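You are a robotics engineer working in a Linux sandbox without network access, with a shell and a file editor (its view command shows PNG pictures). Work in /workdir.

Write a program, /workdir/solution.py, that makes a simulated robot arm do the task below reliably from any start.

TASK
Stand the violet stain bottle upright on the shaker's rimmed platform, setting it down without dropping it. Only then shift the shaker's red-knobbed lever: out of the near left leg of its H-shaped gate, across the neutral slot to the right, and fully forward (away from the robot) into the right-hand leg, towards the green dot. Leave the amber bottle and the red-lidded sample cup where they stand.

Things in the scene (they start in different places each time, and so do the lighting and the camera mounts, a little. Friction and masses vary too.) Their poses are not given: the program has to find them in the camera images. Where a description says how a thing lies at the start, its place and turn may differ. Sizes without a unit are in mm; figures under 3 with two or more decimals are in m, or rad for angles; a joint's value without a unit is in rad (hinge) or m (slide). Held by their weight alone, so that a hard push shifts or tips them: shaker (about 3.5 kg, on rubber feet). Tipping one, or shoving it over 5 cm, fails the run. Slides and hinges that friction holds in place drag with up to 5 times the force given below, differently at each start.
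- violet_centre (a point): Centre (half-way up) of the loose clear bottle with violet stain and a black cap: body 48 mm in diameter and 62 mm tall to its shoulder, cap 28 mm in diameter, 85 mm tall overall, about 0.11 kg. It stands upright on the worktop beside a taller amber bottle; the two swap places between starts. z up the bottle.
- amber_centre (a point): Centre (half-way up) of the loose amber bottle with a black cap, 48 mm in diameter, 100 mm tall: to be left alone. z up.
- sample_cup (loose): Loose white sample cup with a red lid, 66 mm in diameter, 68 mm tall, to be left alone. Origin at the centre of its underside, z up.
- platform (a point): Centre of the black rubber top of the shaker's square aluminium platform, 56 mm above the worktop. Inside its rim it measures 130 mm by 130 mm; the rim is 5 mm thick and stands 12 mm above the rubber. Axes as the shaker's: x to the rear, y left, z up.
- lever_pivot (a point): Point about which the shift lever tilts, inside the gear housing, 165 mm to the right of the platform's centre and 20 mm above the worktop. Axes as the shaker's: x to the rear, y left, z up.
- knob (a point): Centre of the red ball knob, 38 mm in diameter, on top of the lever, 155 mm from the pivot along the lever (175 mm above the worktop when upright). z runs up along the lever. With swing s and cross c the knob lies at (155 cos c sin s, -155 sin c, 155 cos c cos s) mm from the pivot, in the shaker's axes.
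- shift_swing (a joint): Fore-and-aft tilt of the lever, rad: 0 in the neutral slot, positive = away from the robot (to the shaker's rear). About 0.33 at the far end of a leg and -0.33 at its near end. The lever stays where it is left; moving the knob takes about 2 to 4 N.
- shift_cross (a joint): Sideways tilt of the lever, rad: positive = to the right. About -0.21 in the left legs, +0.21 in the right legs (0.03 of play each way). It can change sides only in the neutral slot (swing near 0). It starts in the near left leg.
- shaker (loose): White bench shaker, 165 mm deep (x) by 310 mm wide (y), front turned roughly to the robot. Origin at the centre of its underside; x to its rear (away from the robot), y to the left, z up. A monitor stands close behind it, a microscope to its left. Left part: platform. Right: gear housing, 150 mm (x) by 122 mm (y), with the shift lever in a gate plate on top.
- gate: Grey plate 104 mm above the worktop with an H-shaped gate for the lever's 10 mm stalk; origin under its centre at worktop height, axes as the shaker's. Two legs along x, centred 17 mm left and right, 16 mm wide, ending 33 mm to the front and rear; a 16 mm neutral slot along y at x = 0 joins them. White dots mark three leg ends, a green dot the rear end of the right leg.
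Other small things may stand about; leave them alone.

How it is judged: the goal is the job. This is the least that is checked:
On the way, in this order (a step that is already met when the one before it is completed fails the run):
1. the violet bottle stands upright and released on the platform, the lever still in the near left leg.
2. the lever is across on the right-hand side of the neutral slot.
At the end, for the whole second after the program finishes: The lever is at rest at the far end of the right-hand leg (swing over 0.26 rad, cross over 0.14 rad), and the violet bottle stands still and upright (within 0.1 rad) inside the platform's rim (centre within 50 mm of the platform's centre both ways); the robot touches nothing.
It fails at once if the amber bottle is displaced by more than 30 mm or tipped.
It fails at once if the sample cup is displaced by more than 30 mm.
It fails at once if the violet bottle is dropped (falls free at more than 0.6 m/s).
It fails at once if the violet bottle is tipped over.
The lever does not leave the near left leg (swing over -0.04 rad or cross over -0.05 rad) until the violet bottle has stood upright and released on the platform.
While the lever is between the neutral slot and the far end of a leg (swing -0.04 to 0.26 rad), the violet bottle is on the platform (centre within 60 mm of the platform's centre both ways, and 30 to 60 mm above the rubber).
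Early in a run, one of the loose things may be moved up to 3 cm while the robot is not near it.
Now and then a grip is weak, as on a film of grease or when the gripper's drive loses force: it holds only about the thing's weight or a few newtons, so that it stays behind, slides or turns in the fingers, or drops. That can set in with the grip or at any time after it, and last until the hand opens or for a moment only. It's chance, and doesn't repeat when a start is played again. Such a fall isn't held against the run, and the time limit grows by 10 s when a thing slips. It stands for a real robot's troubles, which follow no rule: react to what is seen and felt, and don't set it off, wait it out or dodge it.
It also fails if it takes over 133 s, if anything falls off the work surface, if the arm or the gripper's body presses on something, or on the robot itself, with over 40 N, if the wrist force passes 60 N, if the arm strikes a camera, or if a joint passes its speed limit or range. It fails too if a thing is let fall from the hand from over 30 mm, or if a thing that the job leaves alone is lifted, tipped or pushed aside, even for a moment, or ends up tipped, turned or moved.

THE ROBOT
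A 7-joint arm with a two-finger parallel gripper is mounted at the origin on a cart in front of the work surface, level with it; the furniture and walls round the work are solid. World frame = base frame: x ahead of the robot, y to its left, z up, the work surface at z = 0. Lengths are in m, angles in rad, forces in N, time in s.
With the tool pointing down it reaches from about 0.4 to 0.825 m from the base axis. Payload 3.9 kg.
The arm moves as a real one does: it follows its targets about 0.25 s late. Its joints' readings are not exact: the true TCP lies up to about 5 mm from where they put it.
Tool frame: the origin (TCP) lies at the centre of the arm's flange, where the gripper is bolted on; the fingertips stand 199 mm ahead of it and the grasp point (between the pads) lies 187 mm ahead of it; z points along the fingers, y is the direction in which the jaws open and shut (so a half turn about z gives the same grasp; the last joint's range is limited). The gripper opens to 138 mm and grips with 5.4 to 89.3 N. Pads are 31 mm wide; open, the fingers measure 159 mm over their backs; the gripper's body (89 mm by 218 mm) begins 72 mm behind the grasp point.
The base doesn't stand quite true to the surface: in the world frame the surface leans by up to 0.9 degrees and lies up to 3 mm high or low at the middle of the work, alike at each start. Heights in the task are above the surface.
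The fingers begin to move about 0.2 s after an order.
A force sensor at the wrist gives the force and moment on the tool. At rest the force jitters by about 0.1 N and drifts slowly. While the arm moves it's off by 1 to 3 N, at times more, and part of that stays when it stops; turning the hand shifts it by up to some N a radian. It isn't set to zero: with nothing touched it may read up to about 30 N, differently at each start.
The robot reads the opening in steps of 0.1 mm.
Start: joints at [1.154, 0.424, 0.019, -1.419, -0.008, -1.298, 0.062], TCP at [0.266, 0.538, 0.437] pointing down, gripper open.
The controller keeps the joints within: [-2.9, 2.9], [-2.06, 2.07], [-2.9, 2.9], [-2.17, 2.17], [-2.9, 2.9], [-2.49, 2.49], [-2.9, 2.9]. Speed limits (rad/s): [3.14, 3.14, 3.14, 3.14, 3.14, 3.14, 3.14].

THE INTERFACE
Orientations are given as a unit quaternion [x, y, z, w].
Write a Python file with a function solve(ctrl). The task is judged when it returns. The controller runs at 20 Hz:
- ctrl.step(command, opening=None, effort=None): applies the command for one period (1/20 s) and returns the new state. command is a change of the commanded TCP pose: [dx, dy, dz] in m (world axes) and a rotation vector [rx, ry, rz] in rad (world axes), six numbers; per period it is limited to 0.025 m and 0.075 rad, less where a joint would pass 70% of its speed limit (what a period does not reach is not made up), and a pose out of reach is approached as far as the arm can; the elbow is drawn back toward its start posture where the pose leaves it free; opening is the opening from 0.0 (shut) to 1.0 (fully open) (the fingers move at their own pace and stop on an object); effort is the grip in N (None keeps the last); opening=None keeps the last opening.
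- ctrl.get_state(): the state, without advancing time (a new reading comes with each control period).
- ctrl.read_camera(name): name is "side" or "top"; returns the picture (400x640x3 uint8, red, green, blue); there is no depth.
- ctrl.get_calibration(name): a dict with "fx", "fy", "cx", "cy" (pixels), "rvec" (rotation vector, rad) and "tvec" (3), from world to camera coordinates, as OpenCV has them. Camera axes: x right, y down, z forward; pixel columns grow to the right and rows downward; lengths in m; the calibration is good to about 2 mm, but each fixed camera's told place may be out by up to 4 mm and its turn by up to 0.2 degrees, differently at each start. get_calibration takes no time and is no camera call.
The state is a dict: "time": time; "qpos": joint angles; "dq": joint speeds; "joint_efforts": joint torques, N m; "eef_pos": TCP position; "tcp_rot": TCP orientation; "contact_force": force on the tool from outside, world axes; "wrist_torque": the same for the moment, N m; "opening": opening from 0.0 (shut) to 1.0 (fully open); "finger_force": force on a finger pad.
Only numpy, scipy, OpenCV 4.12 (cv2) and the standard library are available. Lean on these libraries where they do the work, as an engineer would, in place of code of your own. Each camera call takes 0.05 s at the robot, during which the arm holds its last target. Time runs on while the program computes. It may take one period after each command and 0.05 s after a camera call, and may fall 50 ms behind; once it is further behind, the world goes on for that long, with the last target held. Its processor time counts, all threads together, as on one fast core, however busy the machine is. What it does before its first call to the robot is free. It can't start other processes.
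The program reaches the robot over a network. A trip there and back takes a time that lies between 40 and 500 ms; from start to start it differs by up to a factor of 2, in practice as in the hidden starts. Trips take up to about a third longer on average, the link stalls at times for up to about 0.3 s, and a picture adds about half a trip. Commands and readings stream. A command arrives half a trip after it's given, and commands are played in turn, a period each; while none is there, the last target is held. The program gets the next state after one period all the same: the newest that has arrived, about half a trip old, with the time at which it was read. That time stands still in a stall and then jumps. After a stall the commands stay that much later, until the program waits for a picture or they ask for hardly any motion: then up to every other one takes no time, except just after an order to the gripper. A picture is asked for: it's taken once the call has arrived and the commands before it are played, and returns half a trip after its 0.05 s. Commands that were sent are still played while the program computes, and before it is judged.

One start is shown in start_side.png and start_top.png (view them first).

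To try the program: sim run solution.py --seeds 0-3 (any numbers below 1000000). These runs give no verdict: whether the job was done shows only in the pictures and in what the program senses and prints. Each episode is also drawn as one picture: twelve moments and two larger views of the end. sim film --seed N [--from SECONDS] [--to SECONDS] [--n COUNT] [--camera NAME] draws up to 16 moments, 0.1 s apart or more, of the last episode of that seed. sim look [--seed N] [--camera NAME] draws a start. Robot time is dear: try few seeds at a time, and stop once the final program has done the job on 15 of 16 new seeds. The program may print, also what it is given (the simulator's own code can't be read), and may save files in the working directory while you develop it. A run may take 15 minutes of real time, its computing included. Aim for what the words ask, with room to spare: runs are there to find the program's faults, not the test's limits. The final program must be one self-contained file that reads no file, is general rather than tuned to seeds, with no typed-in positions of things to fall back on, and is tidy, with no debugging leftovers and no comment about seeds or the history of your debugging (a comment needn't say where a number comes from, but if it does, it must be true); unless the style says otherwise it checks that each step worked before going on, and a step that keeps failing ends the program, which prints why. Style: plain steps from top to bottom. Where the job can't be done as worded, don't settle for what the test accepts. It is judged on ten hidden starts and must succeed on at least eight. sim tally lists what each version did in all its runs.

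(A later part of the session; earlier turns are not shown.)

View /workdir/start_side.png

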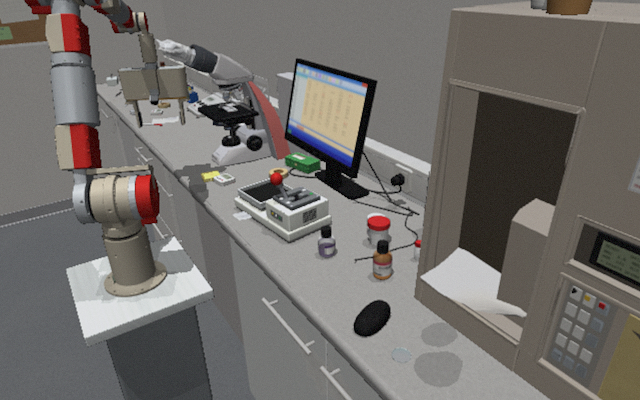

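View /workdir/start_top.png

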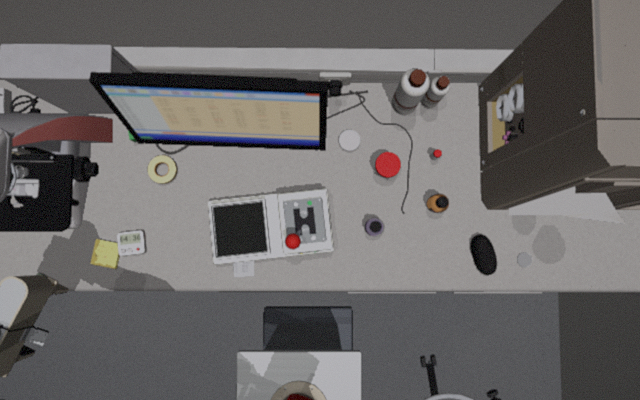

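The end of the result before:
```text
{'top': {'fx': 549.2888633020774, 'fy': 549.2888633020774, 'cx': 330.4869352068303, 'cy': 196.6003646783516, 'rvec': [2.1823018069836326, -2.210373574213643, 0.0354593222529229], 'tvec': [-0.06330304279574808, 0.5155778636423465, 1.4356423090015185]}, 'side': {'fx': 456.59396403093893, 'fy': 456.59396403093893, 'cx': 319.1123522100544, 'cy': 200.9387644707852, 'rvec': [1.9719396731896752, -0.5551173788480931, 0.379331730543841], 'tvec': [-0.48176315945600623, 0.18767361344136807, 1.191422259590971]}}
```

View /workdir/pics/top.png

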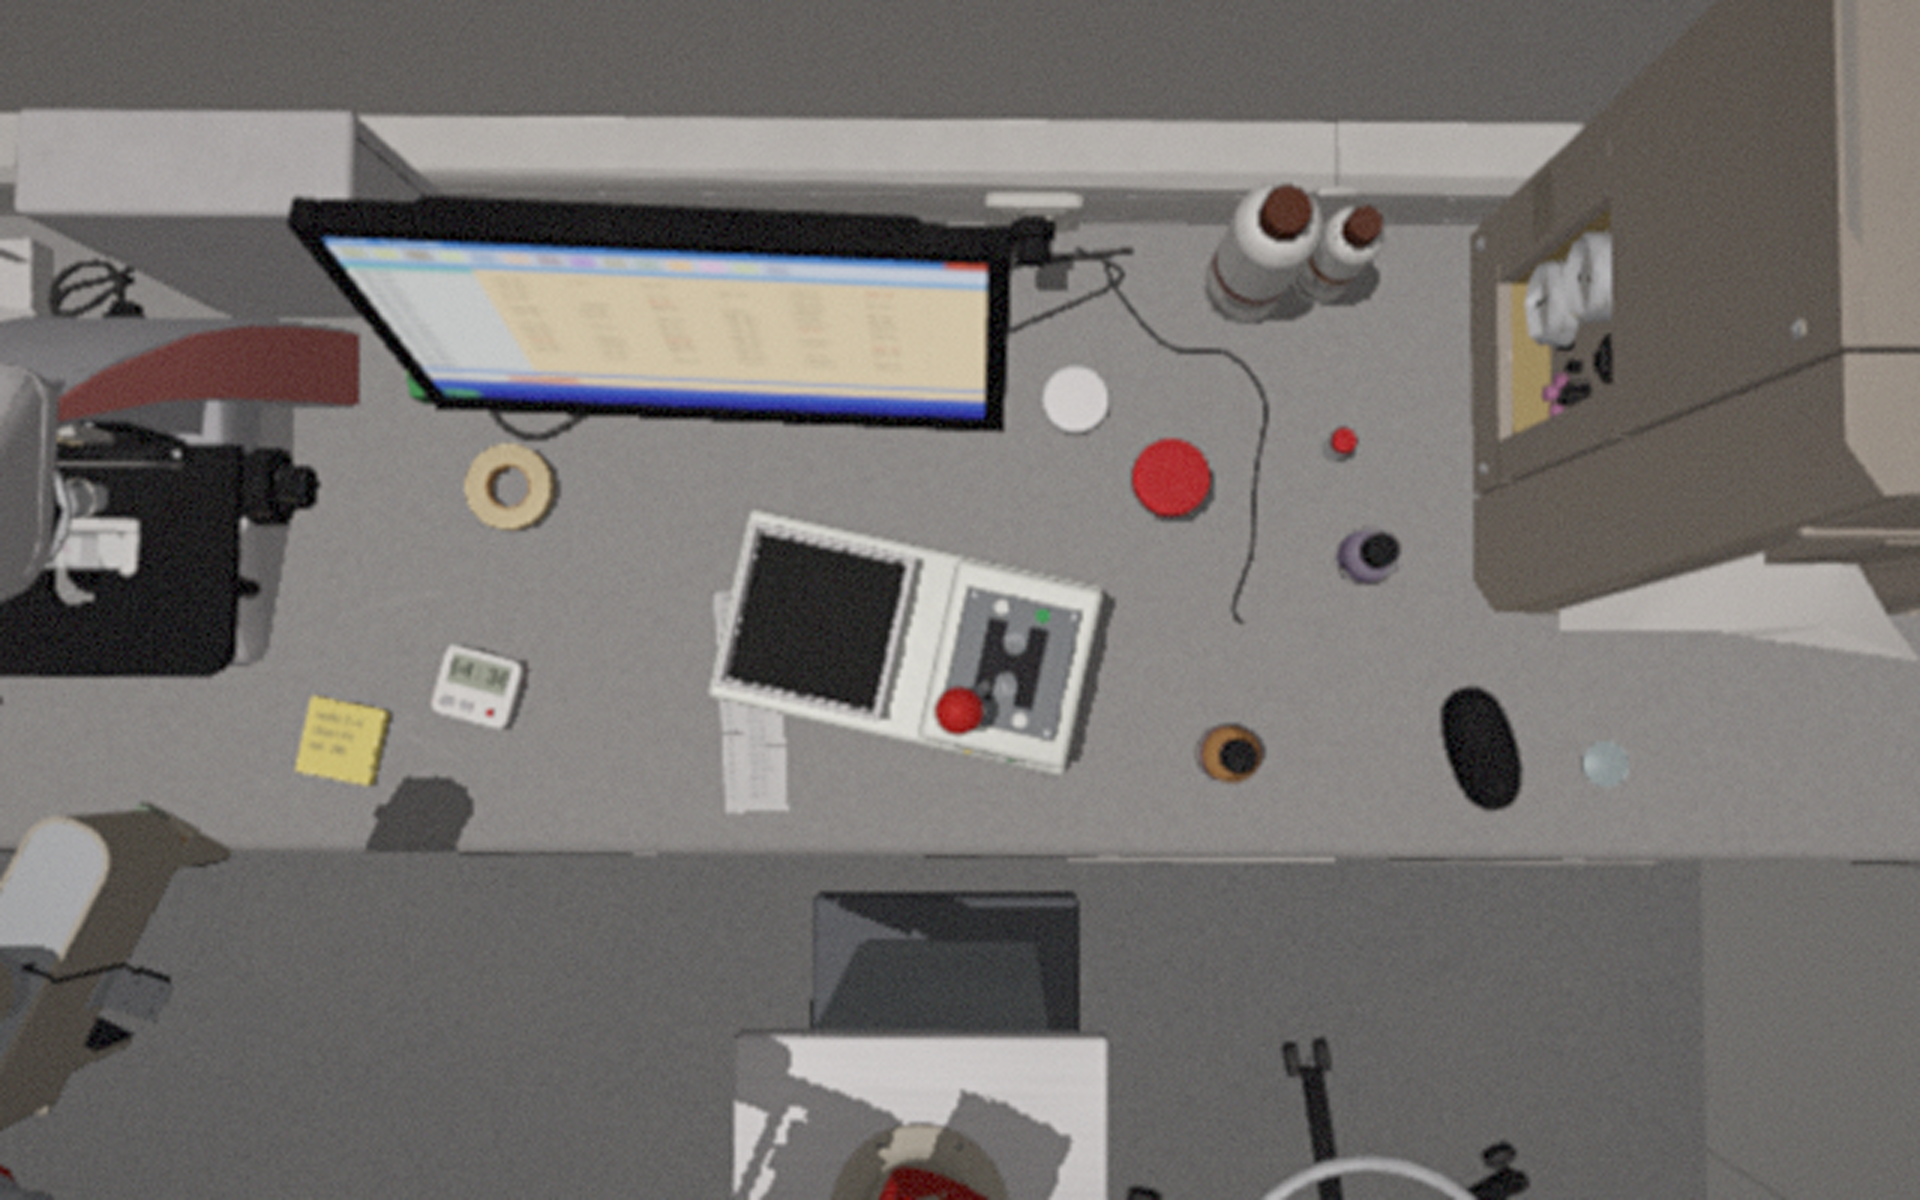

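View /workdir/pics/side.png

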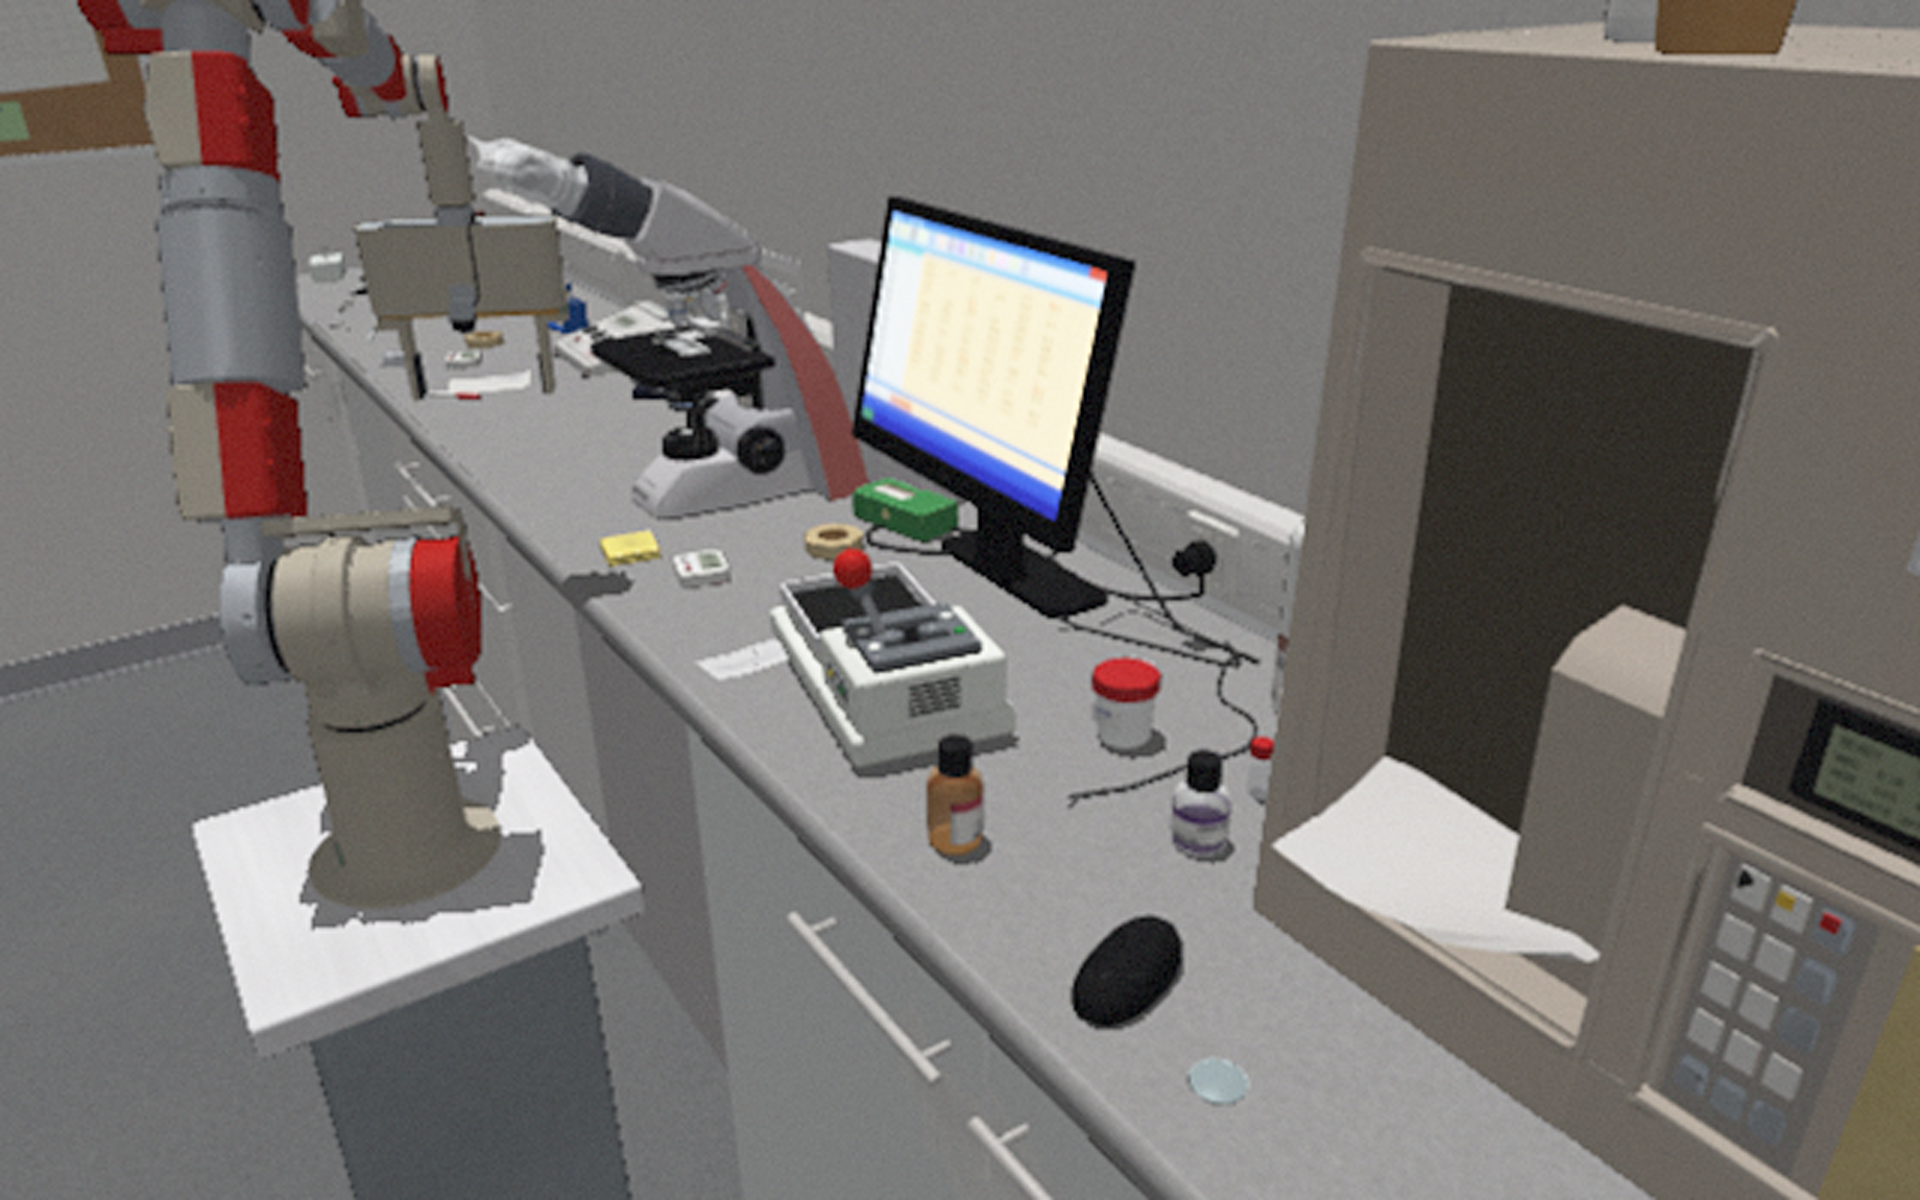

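```bash
cd /workdir; cat > geo.py <<'E'
import numpy as np,cv2
def load(s):
    return eval(open('looks/cal_%d.txt'%s).read())
def ray(c,uv):
    R=cv2.Rodrigues(np.array(c['rvec']))[0];o=-R.T@np.array(c['tvec'])
    d=R.T@np.array([(uv[0]-c['cx'])/c['fx'],(uv[1]-c['cy'])/c['fy'],1]);return o,d/np.linalg.norm(d)
def onz(c,uv,z):
    o,d=ray(c,uv);return o+d*(z-o[2])/d[2]
def tri(C,a,b):
    A=np.zeros((3,3));B=np.zeros(3);L=[ray(C['top'],a),ray(C['side'],b)]
    for o,d in L:
        P=np.eye(3)-np.outer(d,d);A+=P;B+=P@o
    p=np.linalg.solve(A,B);return p.round(4),round(np.linalg.norm(np.cross(p-L[0][0],L[0][1]))*2,4)
if __name__=='__main__':
    C=load(0);f=lambda *p:(np.array(p)+.5)/3-.5
    for n,a,b in [('mon br',(1003,430),(1062,550)),('mon bl',(438,405),(853,432)),('mon tr',(1010,245),(1120,262)),('mon tl',(292,215),(890,198)),('cab',(1475,580),(1255,905)),('cabtop',(1845,440),(1370,42)),('vial',(1343,440),(1262,745)),('knob',(959,710),(852,568)),('green',(1042,616),(959,630)),('vcap',(1380,550),(1205,760)),('acap',(1239,755),(955,745)),('cup',(1171,477),(1126,675)),('mouse',(1480,748),(1128,965)),('micro',(235,672),(680,385))]:
        print(n,tri(C,f(*a),f(*b)))
    for a in [(1475,580),(1497,610),(1472,240),(1000,855),(1560,630),(1918,660)]: print(a,onz(C['top'],f(*a),0))
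    print(onz(C['side'],f(1255,905),0))
E
python3 geo.py
```

```text
mon br (array([ 0.6555, -0.0664,  0.138 ]), np.float64(0.0015))
mon bl (array([0.6714, 0.3827, 0.1415]), np.float64(0.0059))
mon tr (array([ 0.7251, -0.0675,  0.4198]), np.float64(0.0086))
mon tl (array([0.7415, 0.381 , 0.4227]), np.float64(0.009))
cab (array([ 0.5422, -0.4743,  0.0028]), np.float64(0.013))
cabtop (array([ 0.5725, -0.4733,  0.6365]), np.float64(0.0066))
vial (array([ 0.6608, -0.3537,  0.0478]), np.float64(0.005))
knob (array([ 0.4328, -0.0326,  0.1653]), np.float64(0.0046))
green (array([ 0.5085, -0.0981,  0.1037]), np.float64(0.0036))
vcap (array([ 0.5658, -0.3778,  0.079 ]), np.float64(0.0023))
acap (array([ 0.3969, -0.2582,  0.0948]), np.float64(0.0035))
cup (array([ 0.6268, -0.2065,  0.0646]), np.float64(0.0043))
mouse (array([ 0.401 , -0.4775,  0.0128]), np.float64(0.0022))
micro (array([0.4741, 0.495 , 0.2144]), np.float64(0.0286))
(1475, 580) [ 0.54744639 -0.47944995  0.        ]
(1497, 610) [ 0.52132321 -0.49826655  0.        ]
(1472, 240) [ 0.84827351 -0.4806651   0.        ]
(1000, 855) [ 0.30751748 -0.0659965   0.        ]
(1560, 630) [ 0.50410777 -0.55282852  0.        ]
(1918, 660) [ 0.47926631 -0.86322981  0.        ]
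[ 0.53844962 -0.46924098  0.        ]
```

```bash
cd /workdir; cat > vis.py <<'E'
import cv2
import numpy as np
from scipy import ndimage, optimize

# ---- Sizes of the things (m) ----
BOTTLE_R, CAP_R, CAP_H = 0.024, 0.014, 0.020
VIOLET_H, AMBER_H = 0.085, 0.100
CUP_H = 0.068
RUBBER_Z, RUBBER_HALF = 0.056, 0.065
GATE_Z, PIVOT_Z, PLATFORM_Y = 0.104, 0.020, 0.165
LEVER, KNOB_R = 0.155, 0.019
BENCH = (0.31, 0.73, -0.48, 0.36)   # part of the worktop that is searched: x from, to, y from, to


class Failure(Exception):
    """A step that cannot be completed."""


def turn(yaw):
    c, s = np.cos(yaw), np.sin(yaw)
    return np.array([[c, -s, 0], [s, c, 0], [0, 0, 1]])


class Picture:
    """A camera picture, scaled so that the worktop is (1, 1, 1), with its calibration."""

    def __init__(self, image, cal):
        self.K = np.array([[cal["fx"], 0, cal["cx"]], [0, cal["fy"], cal["cy"]], [0, 0, 1]])
        self.R = cv2.Rodrigues(np.asarray(cal["rvec"], float))[0]
        self.t = np.asarray(cal["tvec"], float).ravel()
        self.eye = -self.R.T @ self.t
        self.rgb = cv2.GaussianBlur(image.astype(np.float32), (0, 0), 0.6)
        self.rgb /= np.median(self.plan(self.rgb, 0.0, 0.01).reshape(-1, 3), axis=0)
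        r, g, b = cv2.split(self.rgb)
        self.grey = (r + g + b) / 3
        self.red = (r - np.maximum(g, b)) / (r + 0.1)
        self.green = g - (r + b) / 2
        self.violet = np.minimum(r, b) / 2 + b / 2 - g
        self.amber = r - b

    def pixel(self, points):
        p = (np.asarray(points) @ self.R.T + self.t) @ self.K.T
        return p[..., :2] / p[..., 2:]

    def ray(self, pixel):
        d = self.R.T @ np.linalg.solve(self.K, [pixel[0], pixel[1], 1.0])
        return d / np.linalg.norm(d)

    def point(self, pixel, z):
        d = self.ray(pixel)
        return self.eye + d * (z - self.eye[2]) / d[2]

    def scale(self, point):
        """Pixels per metre at a point."""
        return self.K[0, 0] / (self.R @ point + self.t)[2]

    def sample(self, layer, points):
        uv = self.pixel(points)
        return ndimage.map_coordinates(layer, [uv[..., 1], uv[..., 0]], order=1, mode="nearest")

    def plan(self, layer, z, cell):
        """The layer as a plan of the bench at height z: rows along x, columns along y."""
        grid = np.array([[0, cell, BENCH[0]], [cell, 0, BENCH[2]], [0, 0, z], [0, 0, 1]])
        H = self.K @ np.column_stack([self.R, self.t]) @ grid
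        size = int((BENCH[3] - BENCH[2]) / cell), int((BENCH[1] - BENCH[0]) / cell)
        return cv2.warpPerspective(layer, H, size, flags=cv2.INTER_LINEAR | cv2.WARP_INVERSE_MAP)


def grid(half_x, half_y, cell):
    xs = np.arange(-round(half_x / cell), round(half_x / cell) + 1) * cell
    ys = np.arange(-round(half_y / cell), round(half_y / cell) + 1) * cell
    return np.meshgrid(xs, ys, indexing="ij")


def correlation(a, b):
    a, b = a - a.mean(), b - b.mean()
    return float(np.sum(a * b) / np.sqrt(np.sum(a * a) * np.sum(b * b) + 1e-12))


def refine(score, start, steps):
    """Local maximum of score near start, and its value."""
    simplex = np.vstack([np.zeros(len(start)), np.eye(len(start))])
    best = optimize.minimize(lambda d: -score(start + d * steps), simplex[0], method="Nelder-Mead",
                             options={"initial_simplex": simplex, "xatol": 0.03, "fatol": 1e-3})
    return start + best.x * steps, -best.fun


def soft(distance):
    """1 inside an outline (negative distance), 0 outside, blurred as the camera blurs it."""
    return 0.5 - 0.5 * np.tanh(distance / 0.0025)


def platform_pattern(x, y):
    return 1 - soft(np.maximum(abs(x), abs(y)) - RUBBER_HALF)


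def gate_pattern(x, y):
    legs = np.maximum(abs(abs(y) - 0.017) - 0.008, abs(x) - 0.033)
    slot = np.maximum(abs(x) - 0.008, abs(y) - 0.025)
    dots = np.hypot(abs(x) - 0.043, abs(y) - 0.017) - 0.0055
    return soft(dots) * ((x < 0) | (y > 0)) - soft(np.minimum(legs, slot))


class Shaker:
    """The shaker's pose. Its own coordinates have their origin under the gate's centre."""

    def __init__(self, pose):
        self.origin, self.yaw = np.array([pose[0], pose[1], 0.0]), pose[2]
        self.R = turn(self.yaw)

    def world(self, points):
        return np.asarray(points) @ self.R.T + self.origin

    def local(self, points):
        return (np.asarray(points) - self.origin) @ self.R

    def knob(self, swing, cross):
        return self.world([LEVER * np.cos(cross) * np.sin(swing), -LEVER * np.sin(cross),
                           PIVOT_Z + LEVER * np.cos(cross) * np.cos(swing)])

    def lever(self, knob):
        x, y, _ = self.local(knob)
        cross = np.arcsin(np.clip(-y / LEVER, -1, 1))
        return np.arcsin(np.clip(x / (LEVER * np.cos(cross)), -1, 1)), cross


def find_shaker(top):
    """Searches for the black platform, then fits platform and gate together."""
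    cell = 0.003
    plan = top.plan(np.minimum(top.grey, 1.2), RUBBER_Z, cell)
    x, y = grid(0.075, 0.075, cell)
    best = (-1, None)
    for yaw in np.arange(-0.6, 0.61, 0.06):
        u, v = np.cos(yaw) * x + np.sin(yaw) * y, np.cos(yaw) * y - np.sin(yaw) * x
        match = cv2.matchTemplate(plan, platform_pattern(u, v).astype(np.float32), cv2.TM_CCOEFF_NORMED)
        _, value, _, (col, row) = cv2.minMaxLoc(match)
        if value > best[0]:
            centre = np.array([BENCH[0] + row * cell + 0.075, BENCH[2] + col * cell + 0.075])
            best = value, np.append(centre - PLATFORM_Y * turn(yaw)[:2, 1], yaw)

    x, y = grid(0.072, 0.072, 0.002)
    edge = np.maximum(abs(x), abs(y)) > 0.055
    x, y = x[edge], y[edge]
    rim, rim_look = np.column_stack([x, y + PLATFORM_Y, np.full(x.size, RUBBER_Z + 0.006)]), platform_pattern(x, y)
    x, y = (a.ravel() for a in grid(0.048, 0.036, 0.002))
    gate, gate_look = np.column_stack([x, y, np.full(x.size, GATE_Z)]), gate_pattern(x, y)
    knob = cv2.dilate((top.red > 0.15).astype(np.float32), np.ones((3, 3)))

    def score(pose):
        shaker = Shaker(pose)
        seen = 1 - top.sample(knob, shaker.world(gate))
        grey = top.sample(top.grey, shaker.world(gate))
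        return (correlation(top.sample(top.grey, shaker.world(rim)), rim_look)
                + correlation((grey - np.median(grey)) * seen, gate_look * seen)) / 2

    pose, value = refine(score, best[1], np.array([0.003, 0.003, 0.02]))
    shaker = Shaker(pose)
    shaker.value = value, best[0], top.sample(top.green, shaker.world([[0.043, -0.017, GATE_Z]]))[0]
    return shaker


def red_spots(picture):
    """Round red patches, as (pixel, diameter in pixels)."""
    count, labels, stats, centres = cv2.connectedComponentsWithStats((picture.red > 0.22).astype(np.uint8))
    return [(centres[i], 2 * np.sqrt(stats[i, 4] / np.pi)) for i in range(1, count) if stats[i, 4] >= 12]


def cap_score(picture, foot, height):
    """How well a black cap shows for a bottle of this height standing at foot."""
    raise NotImplementedError
E
cat > t1.py <<'E'
from vis import *
import geo,os,time
tiles=[]
for s in range(24):
    C=geo.load(s if os.path.exists('looks/cal_%d.txt'%s) else 0)
    top=Picture(cv2.imread('looks/top_%d.png'%s)[...,::-1],C['top'])
    t=time.process_time();sh=find_shaker(top);t=time.process_time()-t
    k=[top.point(p,0.163) for p,d in red_spots(top) if np.linalg.norm(sh.local(top.point(p,.163))[:2])<.09]
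    print(s,sh.origin.round(3),round(sh.yaw,3),np.round(sh.value,2),np.round([sh.lever(q) for q in k],3),np.round(k,3),round(t,2))
    x,y=grid(.09,.09,.0007)
    P=sh.world(np.stack([-x,-y,0*x+GATE_Z],-1))
    im=np.stack([top.sample(top.rgb[...,c],P) for c in (2,1,0)],-1)*150
    pat=gate_pattern(-x,-y); im[(abs(abs(pat)-.5)<.1)]=(0,255,255)
    tiles.append(im)
cv2.imwrite('pics/m.png',np.vstack([np.hstack(tiles[i:i+6]) for i in range(0,24,6)]).clip(0,255).astype(np.uint8))
E
python3 t1.py
```

View /workdir/pics/m.png

```text
0 [ 0.472 -0.073  0.   ] -0.213 [0.93 0.95 0.5 ] [[-0.298 -0.193]] [[ 0.435 -0.034  0.163]] 0.04
1 [ 0.511 -0.06   0.   ] 0.195 [0.96 0.96 0.55] [[-0.279 -0.207]] [[ 0.464 -0.037  0.163]] 0.04
2 [0.497 0.063 0.   ] -0.152 [0.85 0.9  0.5 ] [[-0.237 -0.198]] [[0.466 0.098 0.163]] 0.04
3 [ 0.563 -0.042  0.   ] 0.035 [0.94 0.95 0.54] [[-0.18  -0.208]] [[ 0.535 -0.011  0.163]] 0.04
4 [ 0.436 -0.058  0.   ] -0.152 [0.94 0.96 0.5 ] [[-0.184 -0.192]] [[ 0.413 -0.024  0.163]] 0.04
5 [ 0.504 -0.06   0.   ] -0.072 [0.91 0.93 0.48] [[-0.267 -0.198]] [[ 0.466 -0.027  0.163]] 0.04
6 [0.498 0.054 0.   ] -0.055 [0.94 0.96 0.48] [[-0.305 -0.214]] [[0.455 0.089 0.163]] 0.03
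7 [0.548 0.087 0.   ] -0.104 [0.92 0.97 0.53] [[-0.305 -0.182]] [[0.505 0.119 0.163]] 0.04
8 [0.493 0.069 0.   ] 0.157 [0.91 0.94 0.52] [[-0.289 -0.2  ]] [[0.445 0.093 0.163]] 0.04
9 [ 0.525 -0.019  0.   ] 0.116 [0.94 0.96 0.52] [[-0.213 -0.187]] [[0.489 0.006 0.163]] 0.04
10 [ 0.446 -0.117  0.   ] -0.156 [0.96 0.95 0.44] [[-0.195 -0.212]] [[ 0.422 -0.08   0.163]] 0.03
11 [0.464 0.044 0.   ] -0.214 [0.94 0.96 0.55] [[-0.28  -0.208]] [[0.43  0.084 0.163]] 0.03
12 [0.493 0.023 0.   ] -0.167 [0.9  0.91 0.47] [[-0.18  -0.197]] [[0.472 0.058 0.163]] 0.03
13 [0.441 0.065 0.   ] -0.105 [0.94 0.95 0.46] [[-0.211 -0.193]] [[0.412 0.098 0.163]] 0.04
14 [0.469 0.046 0.   ] 0.164 [0.94 0.95 0.55] [[-0.188 -0.205]] [[0.436 0.073 0.163]] 0.04
15 [ 0.515 -0.029  0.   ] -0.188 [0.95 0.97 0.43] [[-0.192 -0.219]] [[0.493 0.009 0.163]] 0.04
16 [ 0.536 -0.13   0.   ] -0.069 [0.95 0.97 0.49] [[-0.277 -0.2  ]] [[ 0.497 -0.097  0.163]] 0.04
17 [ 0.545 -0.128  0.   ] -0.061 [0.96 0.97 0.52] [[-0.256 -0.198]] [[ 0.509 -0.095  0.163]] 0.04
18 [ 0.521 -0.006  0.   ] -0.168 [0.88 0.91 0.54] [[-0.218 -0.208]] [[0.494 0.031 0.163]] 0.04
19 [0.507 0.068 0.   ] -0.168 [0.89 0.91 0.43] [[-0.294 -0.207]] [[0.468 0.107 0.163]] 0.03
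20 [0.557 0.04  0.   ] 0.016 [0.93 0.92 0.55] [[-0.229 -0.215]] [[0.522 0.072 0.163]] 0.03
21 [0.512 0.039 0.   ] -0.202 [0.91 0.92 0.39] [[-0.222 -0.214]] [[0.486 0.078 0.163]] 0.04
22 [0.511 0.033 0.   ] 0.056 [0.88 0.92 0.51] [[-0.283 -0.22 ]] [[0.467 0.064 0.163]] 0.03
23 [ 0.507 -0.063  0.   ] -0.178 [0.92 0.94 0.53] [[-0.223 -0.199]] [[ 0.48  -0.027  0.163]] 0.04
```

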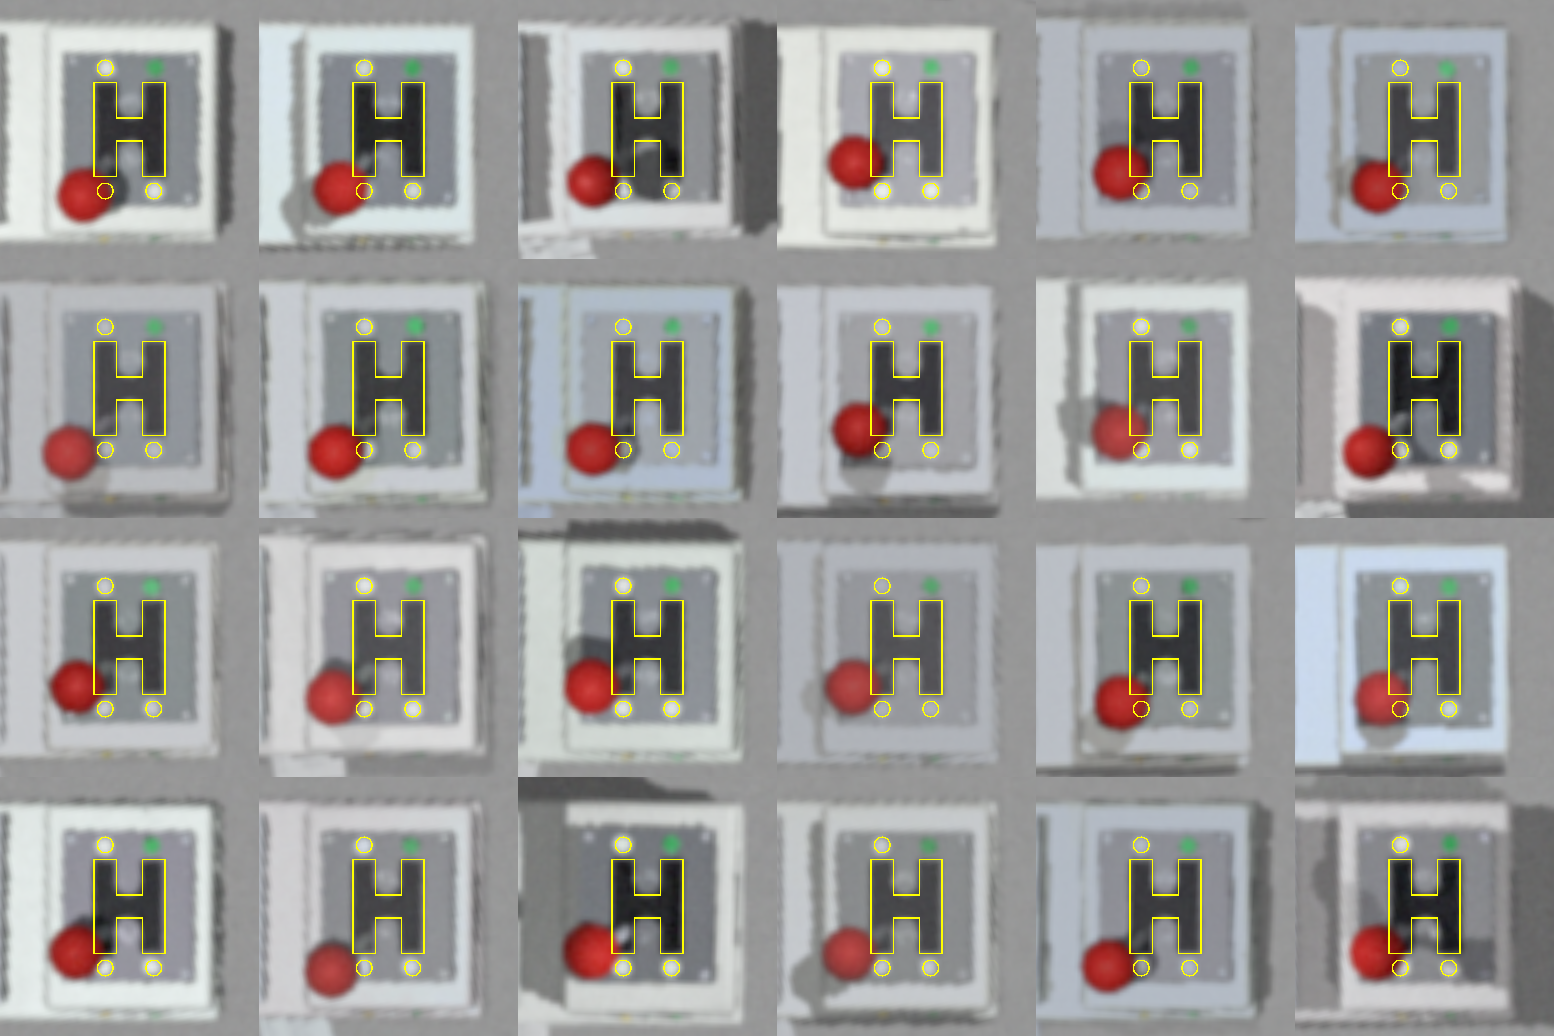

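```bash
cd /workdir; python3 - <<'E'
s=open('vis.py').read()
s=s[:s.index('def cap_score')]+'''
def match_cap(picture, centre, reach):
    """Looks for a black bottle cap within reach (m) of centre. Returns its pixel and the match's quality."""
    angles = np.linspace(0, 2 * np.pi, 24, endpoint=False)
    outline = [centre + [CAP_R * np.cos(a), CAP_R * np.sin(a), z] for a in angles for z in (-CAP_H / 2, CAP_H / 2)]
    middle = picture.pixel(centre)
    outline = picture.pixel(outline) - middle
    zoom = 4
    half = int(zoom * (abs(outline).max() + 2))
    shape = np.zeros((2 * half + 1, 2 * half + 1), np.uint8)
    cv2.fillConvexPoly(shape, cv2.convexHull(np.rint(outline * zoom + half).astype(np.int32)), 1)
    mask = cv2.dilate(shape, cv2.getStructuringElement(cv2.MORPH_ELLIPSE, (4 * zoom + 1, 4 * zoom + 1)))
    template = cv2.GaussianBlur(1 - shape.astype(np.float32), (0, 0), 0.9 * zoom)
    span = int(zoom * reach * picture.scale(centre))
    warp = np.column_stack([np.eye(2) / zoom, middle - (half + span) / zoom])
    patch = cv2.warpAffine(picture.bright, warp, (2 * (half + span) + 1,) * 2,
                           flags=cv2.INTER_LINEAR | cv2.WARP_INVERSE_MAP, borderMode=cv2.BORDER_REPLICATE)
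    match = cv2.matchTemplate(patch, template, cv2.TM_CCOEFF_NORMED, mask=mask.astype(np.float32))
    _, quality, _, at = cv2.minMaxLoc(np.nan_to_num(match, posinf=0, neginf=0))
    return middle + (np.array(at) - span) / zoom, quality


def find_bottle(top, colour, height, floor=0.0):
    cell = 0.002
    x, y = grid(0.04, 0.04, cell)
    r = np.hypot(x, y)
    ring, around = (r > 0.012) & (r < 0.024), (r > 0.030) & (r < 0.040)
    body = cv2.filter2D(top.plan(colour, floor + 0.6 * height, cell), -1, ring / ring.sum() - around / around.sum())
    cap, collar = r < 0.011, (r > 0.017) & (r < 0.023)
    dark = cv2.filter2D(top.plan(top.bright, floor + height - CAP_H / 2, cell), -1, collar / collar.sum() - cap / cap.sum())
    score = np.maximum(body, 0) * np.maximum(dark, 0)
    row, col = np.unravel_index(score.argmax(), score.shape)
    guess = np.array([BENCH[0] + row * cell, BENCH[2] + col * cell, floor + height - CAP_H / 2])
    s2=score.copy(); s2[max(row-20,0):row+20,max(col-20,0):col+20]=0
    pixel, quality = match_cap(top, guess, 0.008)
    return top.point(pixel, guess[2]), np.array([body[row,col],dark[row,col],s2.max()/score.max(),quality])
'''
s=s.replace("        self.red =","        self.bright = np.minimum(self.rgb.max(axis=2), 0.8)\n        self.red =")
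s=s.replace("self.violet = np.minimum(r, b) / 2 + b / 2 - g","self.violet = np.clip(np.minimum(2 * (r - g), b - g), -0.1, 0.3)")
s=s.replace("self.amber = r - b","self.amber = np.clip(np.minimum(r - g, g - b), -0.1, 0.3)")
open('vis.py','w').write(s)
E
cat > t2.py <<'E'
from vis import *
import geo,os,time
np.set_printoptions(precision=3,suppress=True,linewidth=200)
for s in range(24):
    has=os.path.exists('looks/cal_%d.txt'%s)
    C=geo.load(s if has else 0)
    top=Picture(cv2.imread('looks/top_%d.png'%s)[...,::-1],C['top'])
    side=Picture(cv2.imread('looks/side_%d.png'%s)[...,::-1],C['side'])
    t=time.process_time()
    v,qv=find_bottle(top,top.violet,VIOLET_H);a,qa=find_bottle(top,top.amber,AMBER_H)
    print(s,v[:2],qv,a[:2],qa,round(time.process_time()-t,2))
    if has:
        o=[]
        for p in (v,a):
            px,q=match_cap(side,p,.02); o+=[(side.point(px,p[2])-p)[:2]*1000,round(q,2)]
        sh=find_shaker(top)
        k=[top.point(p,0.166) for p,d in red_spots(top) if np.linalg.norm(sh.local(top.point(p,.163))[:2])<.09][0]
        k=sh.knob(*sh.lever(k))
        p,d=min(red_spots(side),key=lambda e:np.linalg.norm(e[0]-side.pixel(k)))
        print('       side',o,(side.point(p,k[2])-k)[:2]*1000,round(d/side.scale(k),3))
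        print('       red',[(top.point(p,.05)[:2],round(float(d/top.scale(top.point(p,.05))),3)) for p,d in red_spots(top) if top.point(p,.05)[0]>.3 and -.48<top.point(p,.05)[1]<-.13])
E
python3 t2.py | sed 's/array//g'
```

```text
0 [ 0.567 -0.378] [0.063 0.527 0.192 0.986] [ 0.397 -0.26 ] [0.156 0.505 0.066 0.977] 0.02
       side [([-9.639, -5.831]), 0.97, ([-8.237, -5.611]), 0.94] [-3.735  2.628] 0.04
       red [(([ 0.858, -0.307]), 0.041), (([ 0.846, -0.373]), 0.03), (([ 0.662, -0.356]), 0.023), (([ 0.63 , -0.209]), 0.068), (([ 0.401, -0.253]), 0.03)]
1 [ 0.509 -0.336] [0.074 0.542 0.149 0.985] [ 0.393 -0.238] [0.165 0.53  0.061 0.98 ] 0.02
       side [([  0.683, -13.935]), 0.98, ([  1.809, -12.457]), 0.97] [ 7.151 -3.564] 0.039
       red [(([ 0.851, -0.3  ]), 0.042), (([ 0.841, -0.366]), 0.03), (([ 0.677, -0.216]), 0.068), (([ 0.657, -0.35 ]), 0.023), (([ 0.397, -0.231]), 0.031)]
2 [ 0.535 -0.326] [0.068 0.475 0.119 0.957] [ 0.433 -0.212] [0.164 0.452 0.144 0.925] 0.02
3 [ 0.581 -0.411] [0.06  0.536 0.155 0.986] [ 0.363 -0.292] [0.155 0.523 0.061 0.978] 0.02
       side [([-4.354, -3.823]), 0.98, ([-2.808, -3.414]), 0.97] [2.081 3.463] 0.039
       red [(([ 0.855, -0.307]), 0.041), (([ 0.844, -0.374]), 0.03), (([ 0.678, -0.226]), 0.068), (([ 0.66 , -0.359]), 0.023)]
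4 [ 0.496 -0.342] [0.069 0.538 0.129 0.992] [ 0.44  -0.263] [0.14  0.517 0.057 0.976] 0.02
5 [ 0.389 -0.235] [0.053 0.524 0.284 0.99 ] [ 0.547 -0.328] [0.122 0.531 0.091 0.957] 0.02
6 [ 0.415 -0.245] [0.074 0.394 0.152 0.994] [ 0.525 -0.371] [0.121 0.384 0.076 0.966] 0.02
       side [([1.295, 2.009]), 0.98, ([-0.846,  1.857]), 0.97] [ 9.366 15.505] 0.039
       red [(([ 0.861, -0.304]), 0.037), (([ 0.849, -0.372]), 0.027), (([ 0.703, -0.22 ]), 0.068), (([ 0.662, -0.357]), 0.022)]
7 [ 0.606 -0.325] [0.051 0.542 0.143 0.99 ] [ 0.422 -0.214] [0.157 0.534 0.058 0.971] 0.02
8 [ 0.414 -0.28 ] [0.044 0.508 0.3   0.989] [ 0.581 -0.368] [0.128 0.537 0.093 0.95 ] 0.02
9 [ 0.438 -0.151] [0.089 0.525 0.098 0.993] [ 0.559 -0.388] [0.14  0.53  0.104 0.959] 0.02
       side [([-10.576,  -1.805]), 0.94, ([-13.265,  -5.277]), 0.96] [-5.42   9.399] 0.037
       red [(([ 0.863, -0.302]), 0.041), (([ 0.852, -0.37 ]), 0.03), (([ 0.697, -0.211]), 0.068), (([ 0.665, -0.354]), 0.023), (([ 0.555, -0.38 ]), 0.032)]
10 [ 0.576 -0.368] [0.079 0.517 0.085 0.984] [ 0.383 -0.302] [0.137 0.432 0.06  0.98 ] 0.02
       side [([-3.134, -0.785]), 0.98, ([-2.619,  0.284]), 0.96] [ 2.272 12.369] 0.037
       red [(([ 0.855, -0.302]), 0.041), (([ 0.844, -0.368]), 0.029), (([ 0.683, -0.21 ]), 0.067), (([ 0.66 , -0.353]), 0.023)]
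11 [ 0.481 -0.195] [0.086 0.514 0.09  0.981] [ 0.551 -0.356] [0.156 0.535 0.058 0.978] 0.02
12 [ 0.534 -0.389] [0.075 0.56  0.087 0.977] [ 0.436 -0.282] [0.148 0.533 0.103 0.972] 0.02
13 [ 0.465 -0.307] [0.053 0.418 0.144 0.991] [ 0.413 -0.25 ] [0.136 0.42  0.058 0.982] 0.02
       side [([-5.567, -4.529]), 0.98, ([-5.293, -3.637]), 0.96] [ 1.673 10.109] 0.039
       red [(([ 0.859, -0.304]), 0.037), (([ 0.848, -0.372]), 0.025), (([ 0.651, -0.216]), 0.068), (([ 0.662, -0.355]), 0.023)]
14 [ 0.503 -0.346] [0.076 0.522 0.129 0.982] [ 0.586 -0.381] [0.139 0.523 0.053 0.973] 0.02
       side [([ -4.578, -10.917]), 0.97, ([ -6.089, -10.513]), 0.97] [ 1.661 -0.188] 0.039
       red [(([ 0.857, -0.298]), 0.042), (([ 0.845, -0.365]), 0.03), (([ 0.662, -0.206]), 0.068), (([ 0.659, -0.35 ]), 0.023), (([ 0.582, -0.371]), 0.032)]
15 [ 0.393 -0.257] [0.071 0.381 0.102 0.991] [ 0.559 -0.361] [0.089 0.386 0.24  0.962] 0.02
16 [ 0.594 -0.364] [0.049 0.512 0.222 0.989] [ 0.401 -0.327] [0.151 0.514 0.056 0.971] 0.02
       side [([-1.178, -3.309]), 0.97, ([-0.66 , -3.254]), 0.91] [4.416 7.32 ] 0.039
       red [(([ 0.855, -0.307]), 0.041), (([ 0.845, -0.374]), 0.03), (([ 0.682, -0.217]), 0.068), (([ 0.658, -0.359]), 0.023), (([ 0.403, -0.316]), 0.034)]
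17 [ 0.372 -0.345] [0.048 0.434 0.23  0.991] [ 0.523 -0.401] [0.125 0.42  0.083 0.969] 0.02
       side [([ -3.548, -10.92 ]), 0.97, ([-3.777, -9.104]), 0.96] [2.292 0.39 ] 0.04
       red [(([ 0.853, -0.306]), 0.038), (([ 0.842, -0.372]), 0.027), (([ 0.699, -0.217]), 0.068), (([ 0.656, -0.353]), 0.023), (([ 0.526, -0.389]), 0.015)]
18 [ 0.415 -0.249] [0.071 0.531 0.189 0.983] [ 0.545 -0.408] [0.143 0.531 0.111 0.967] 0.02
19 [ 0.407 -0.136] [0.079 0.458 0.089 0.985] [ 0.528 -0.345] [0.146 0.541 0.078 0.971] 0.02
20 [ 0.397 -0.341] [0.047 0.282 0.331 0.977] [ 0.586 -0.387] [0.093 0.309 0.144 0.983] 0.02
       side [([-1.16 , -1.689]), 0.97, ([-2.087, -1.361]), 0.96] [2.799 5.389] 0.039
       red [(([ 0.853, -0.31 ]), 0.04), (([ 0.843, -0.376]), 0.029), (([ 0.645, -0.255]), 0.068), (([ 0.659, -0.361]), 0.023)]
21 [ 0.433 -0.233] [0.073 0.492 0.112 0.984] [ 0.572 -0.355] [0.138 0.481 0.053 0.931] 0.02
22 [ 0.419 -0.213] [0.054 0.511 0.235 0.992] [ 0.522 -0.345] [0.135 0.528 0.06  0.952] 0.02
23 [ 0.526 -0.388] [0.048 0.497 0.318 0.981] [ 0.4   -0.235] [0.184 0.497 0.049 0.963] 0.02
       side [([-3.662, -1.581]), 0.94, ([-4.609, -1.506]), 0.97] [0.128 8.981] 0.039
       red [(([ 0.856, -0.308]), 0.042), (([ 0.845, -0.374]), 0.03), (([ 0.67 , -0.242]), 0.068), (([ 0.66 , -0.357]), 0.024), (([ 0.401, -0.231]), 0.034)]
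```

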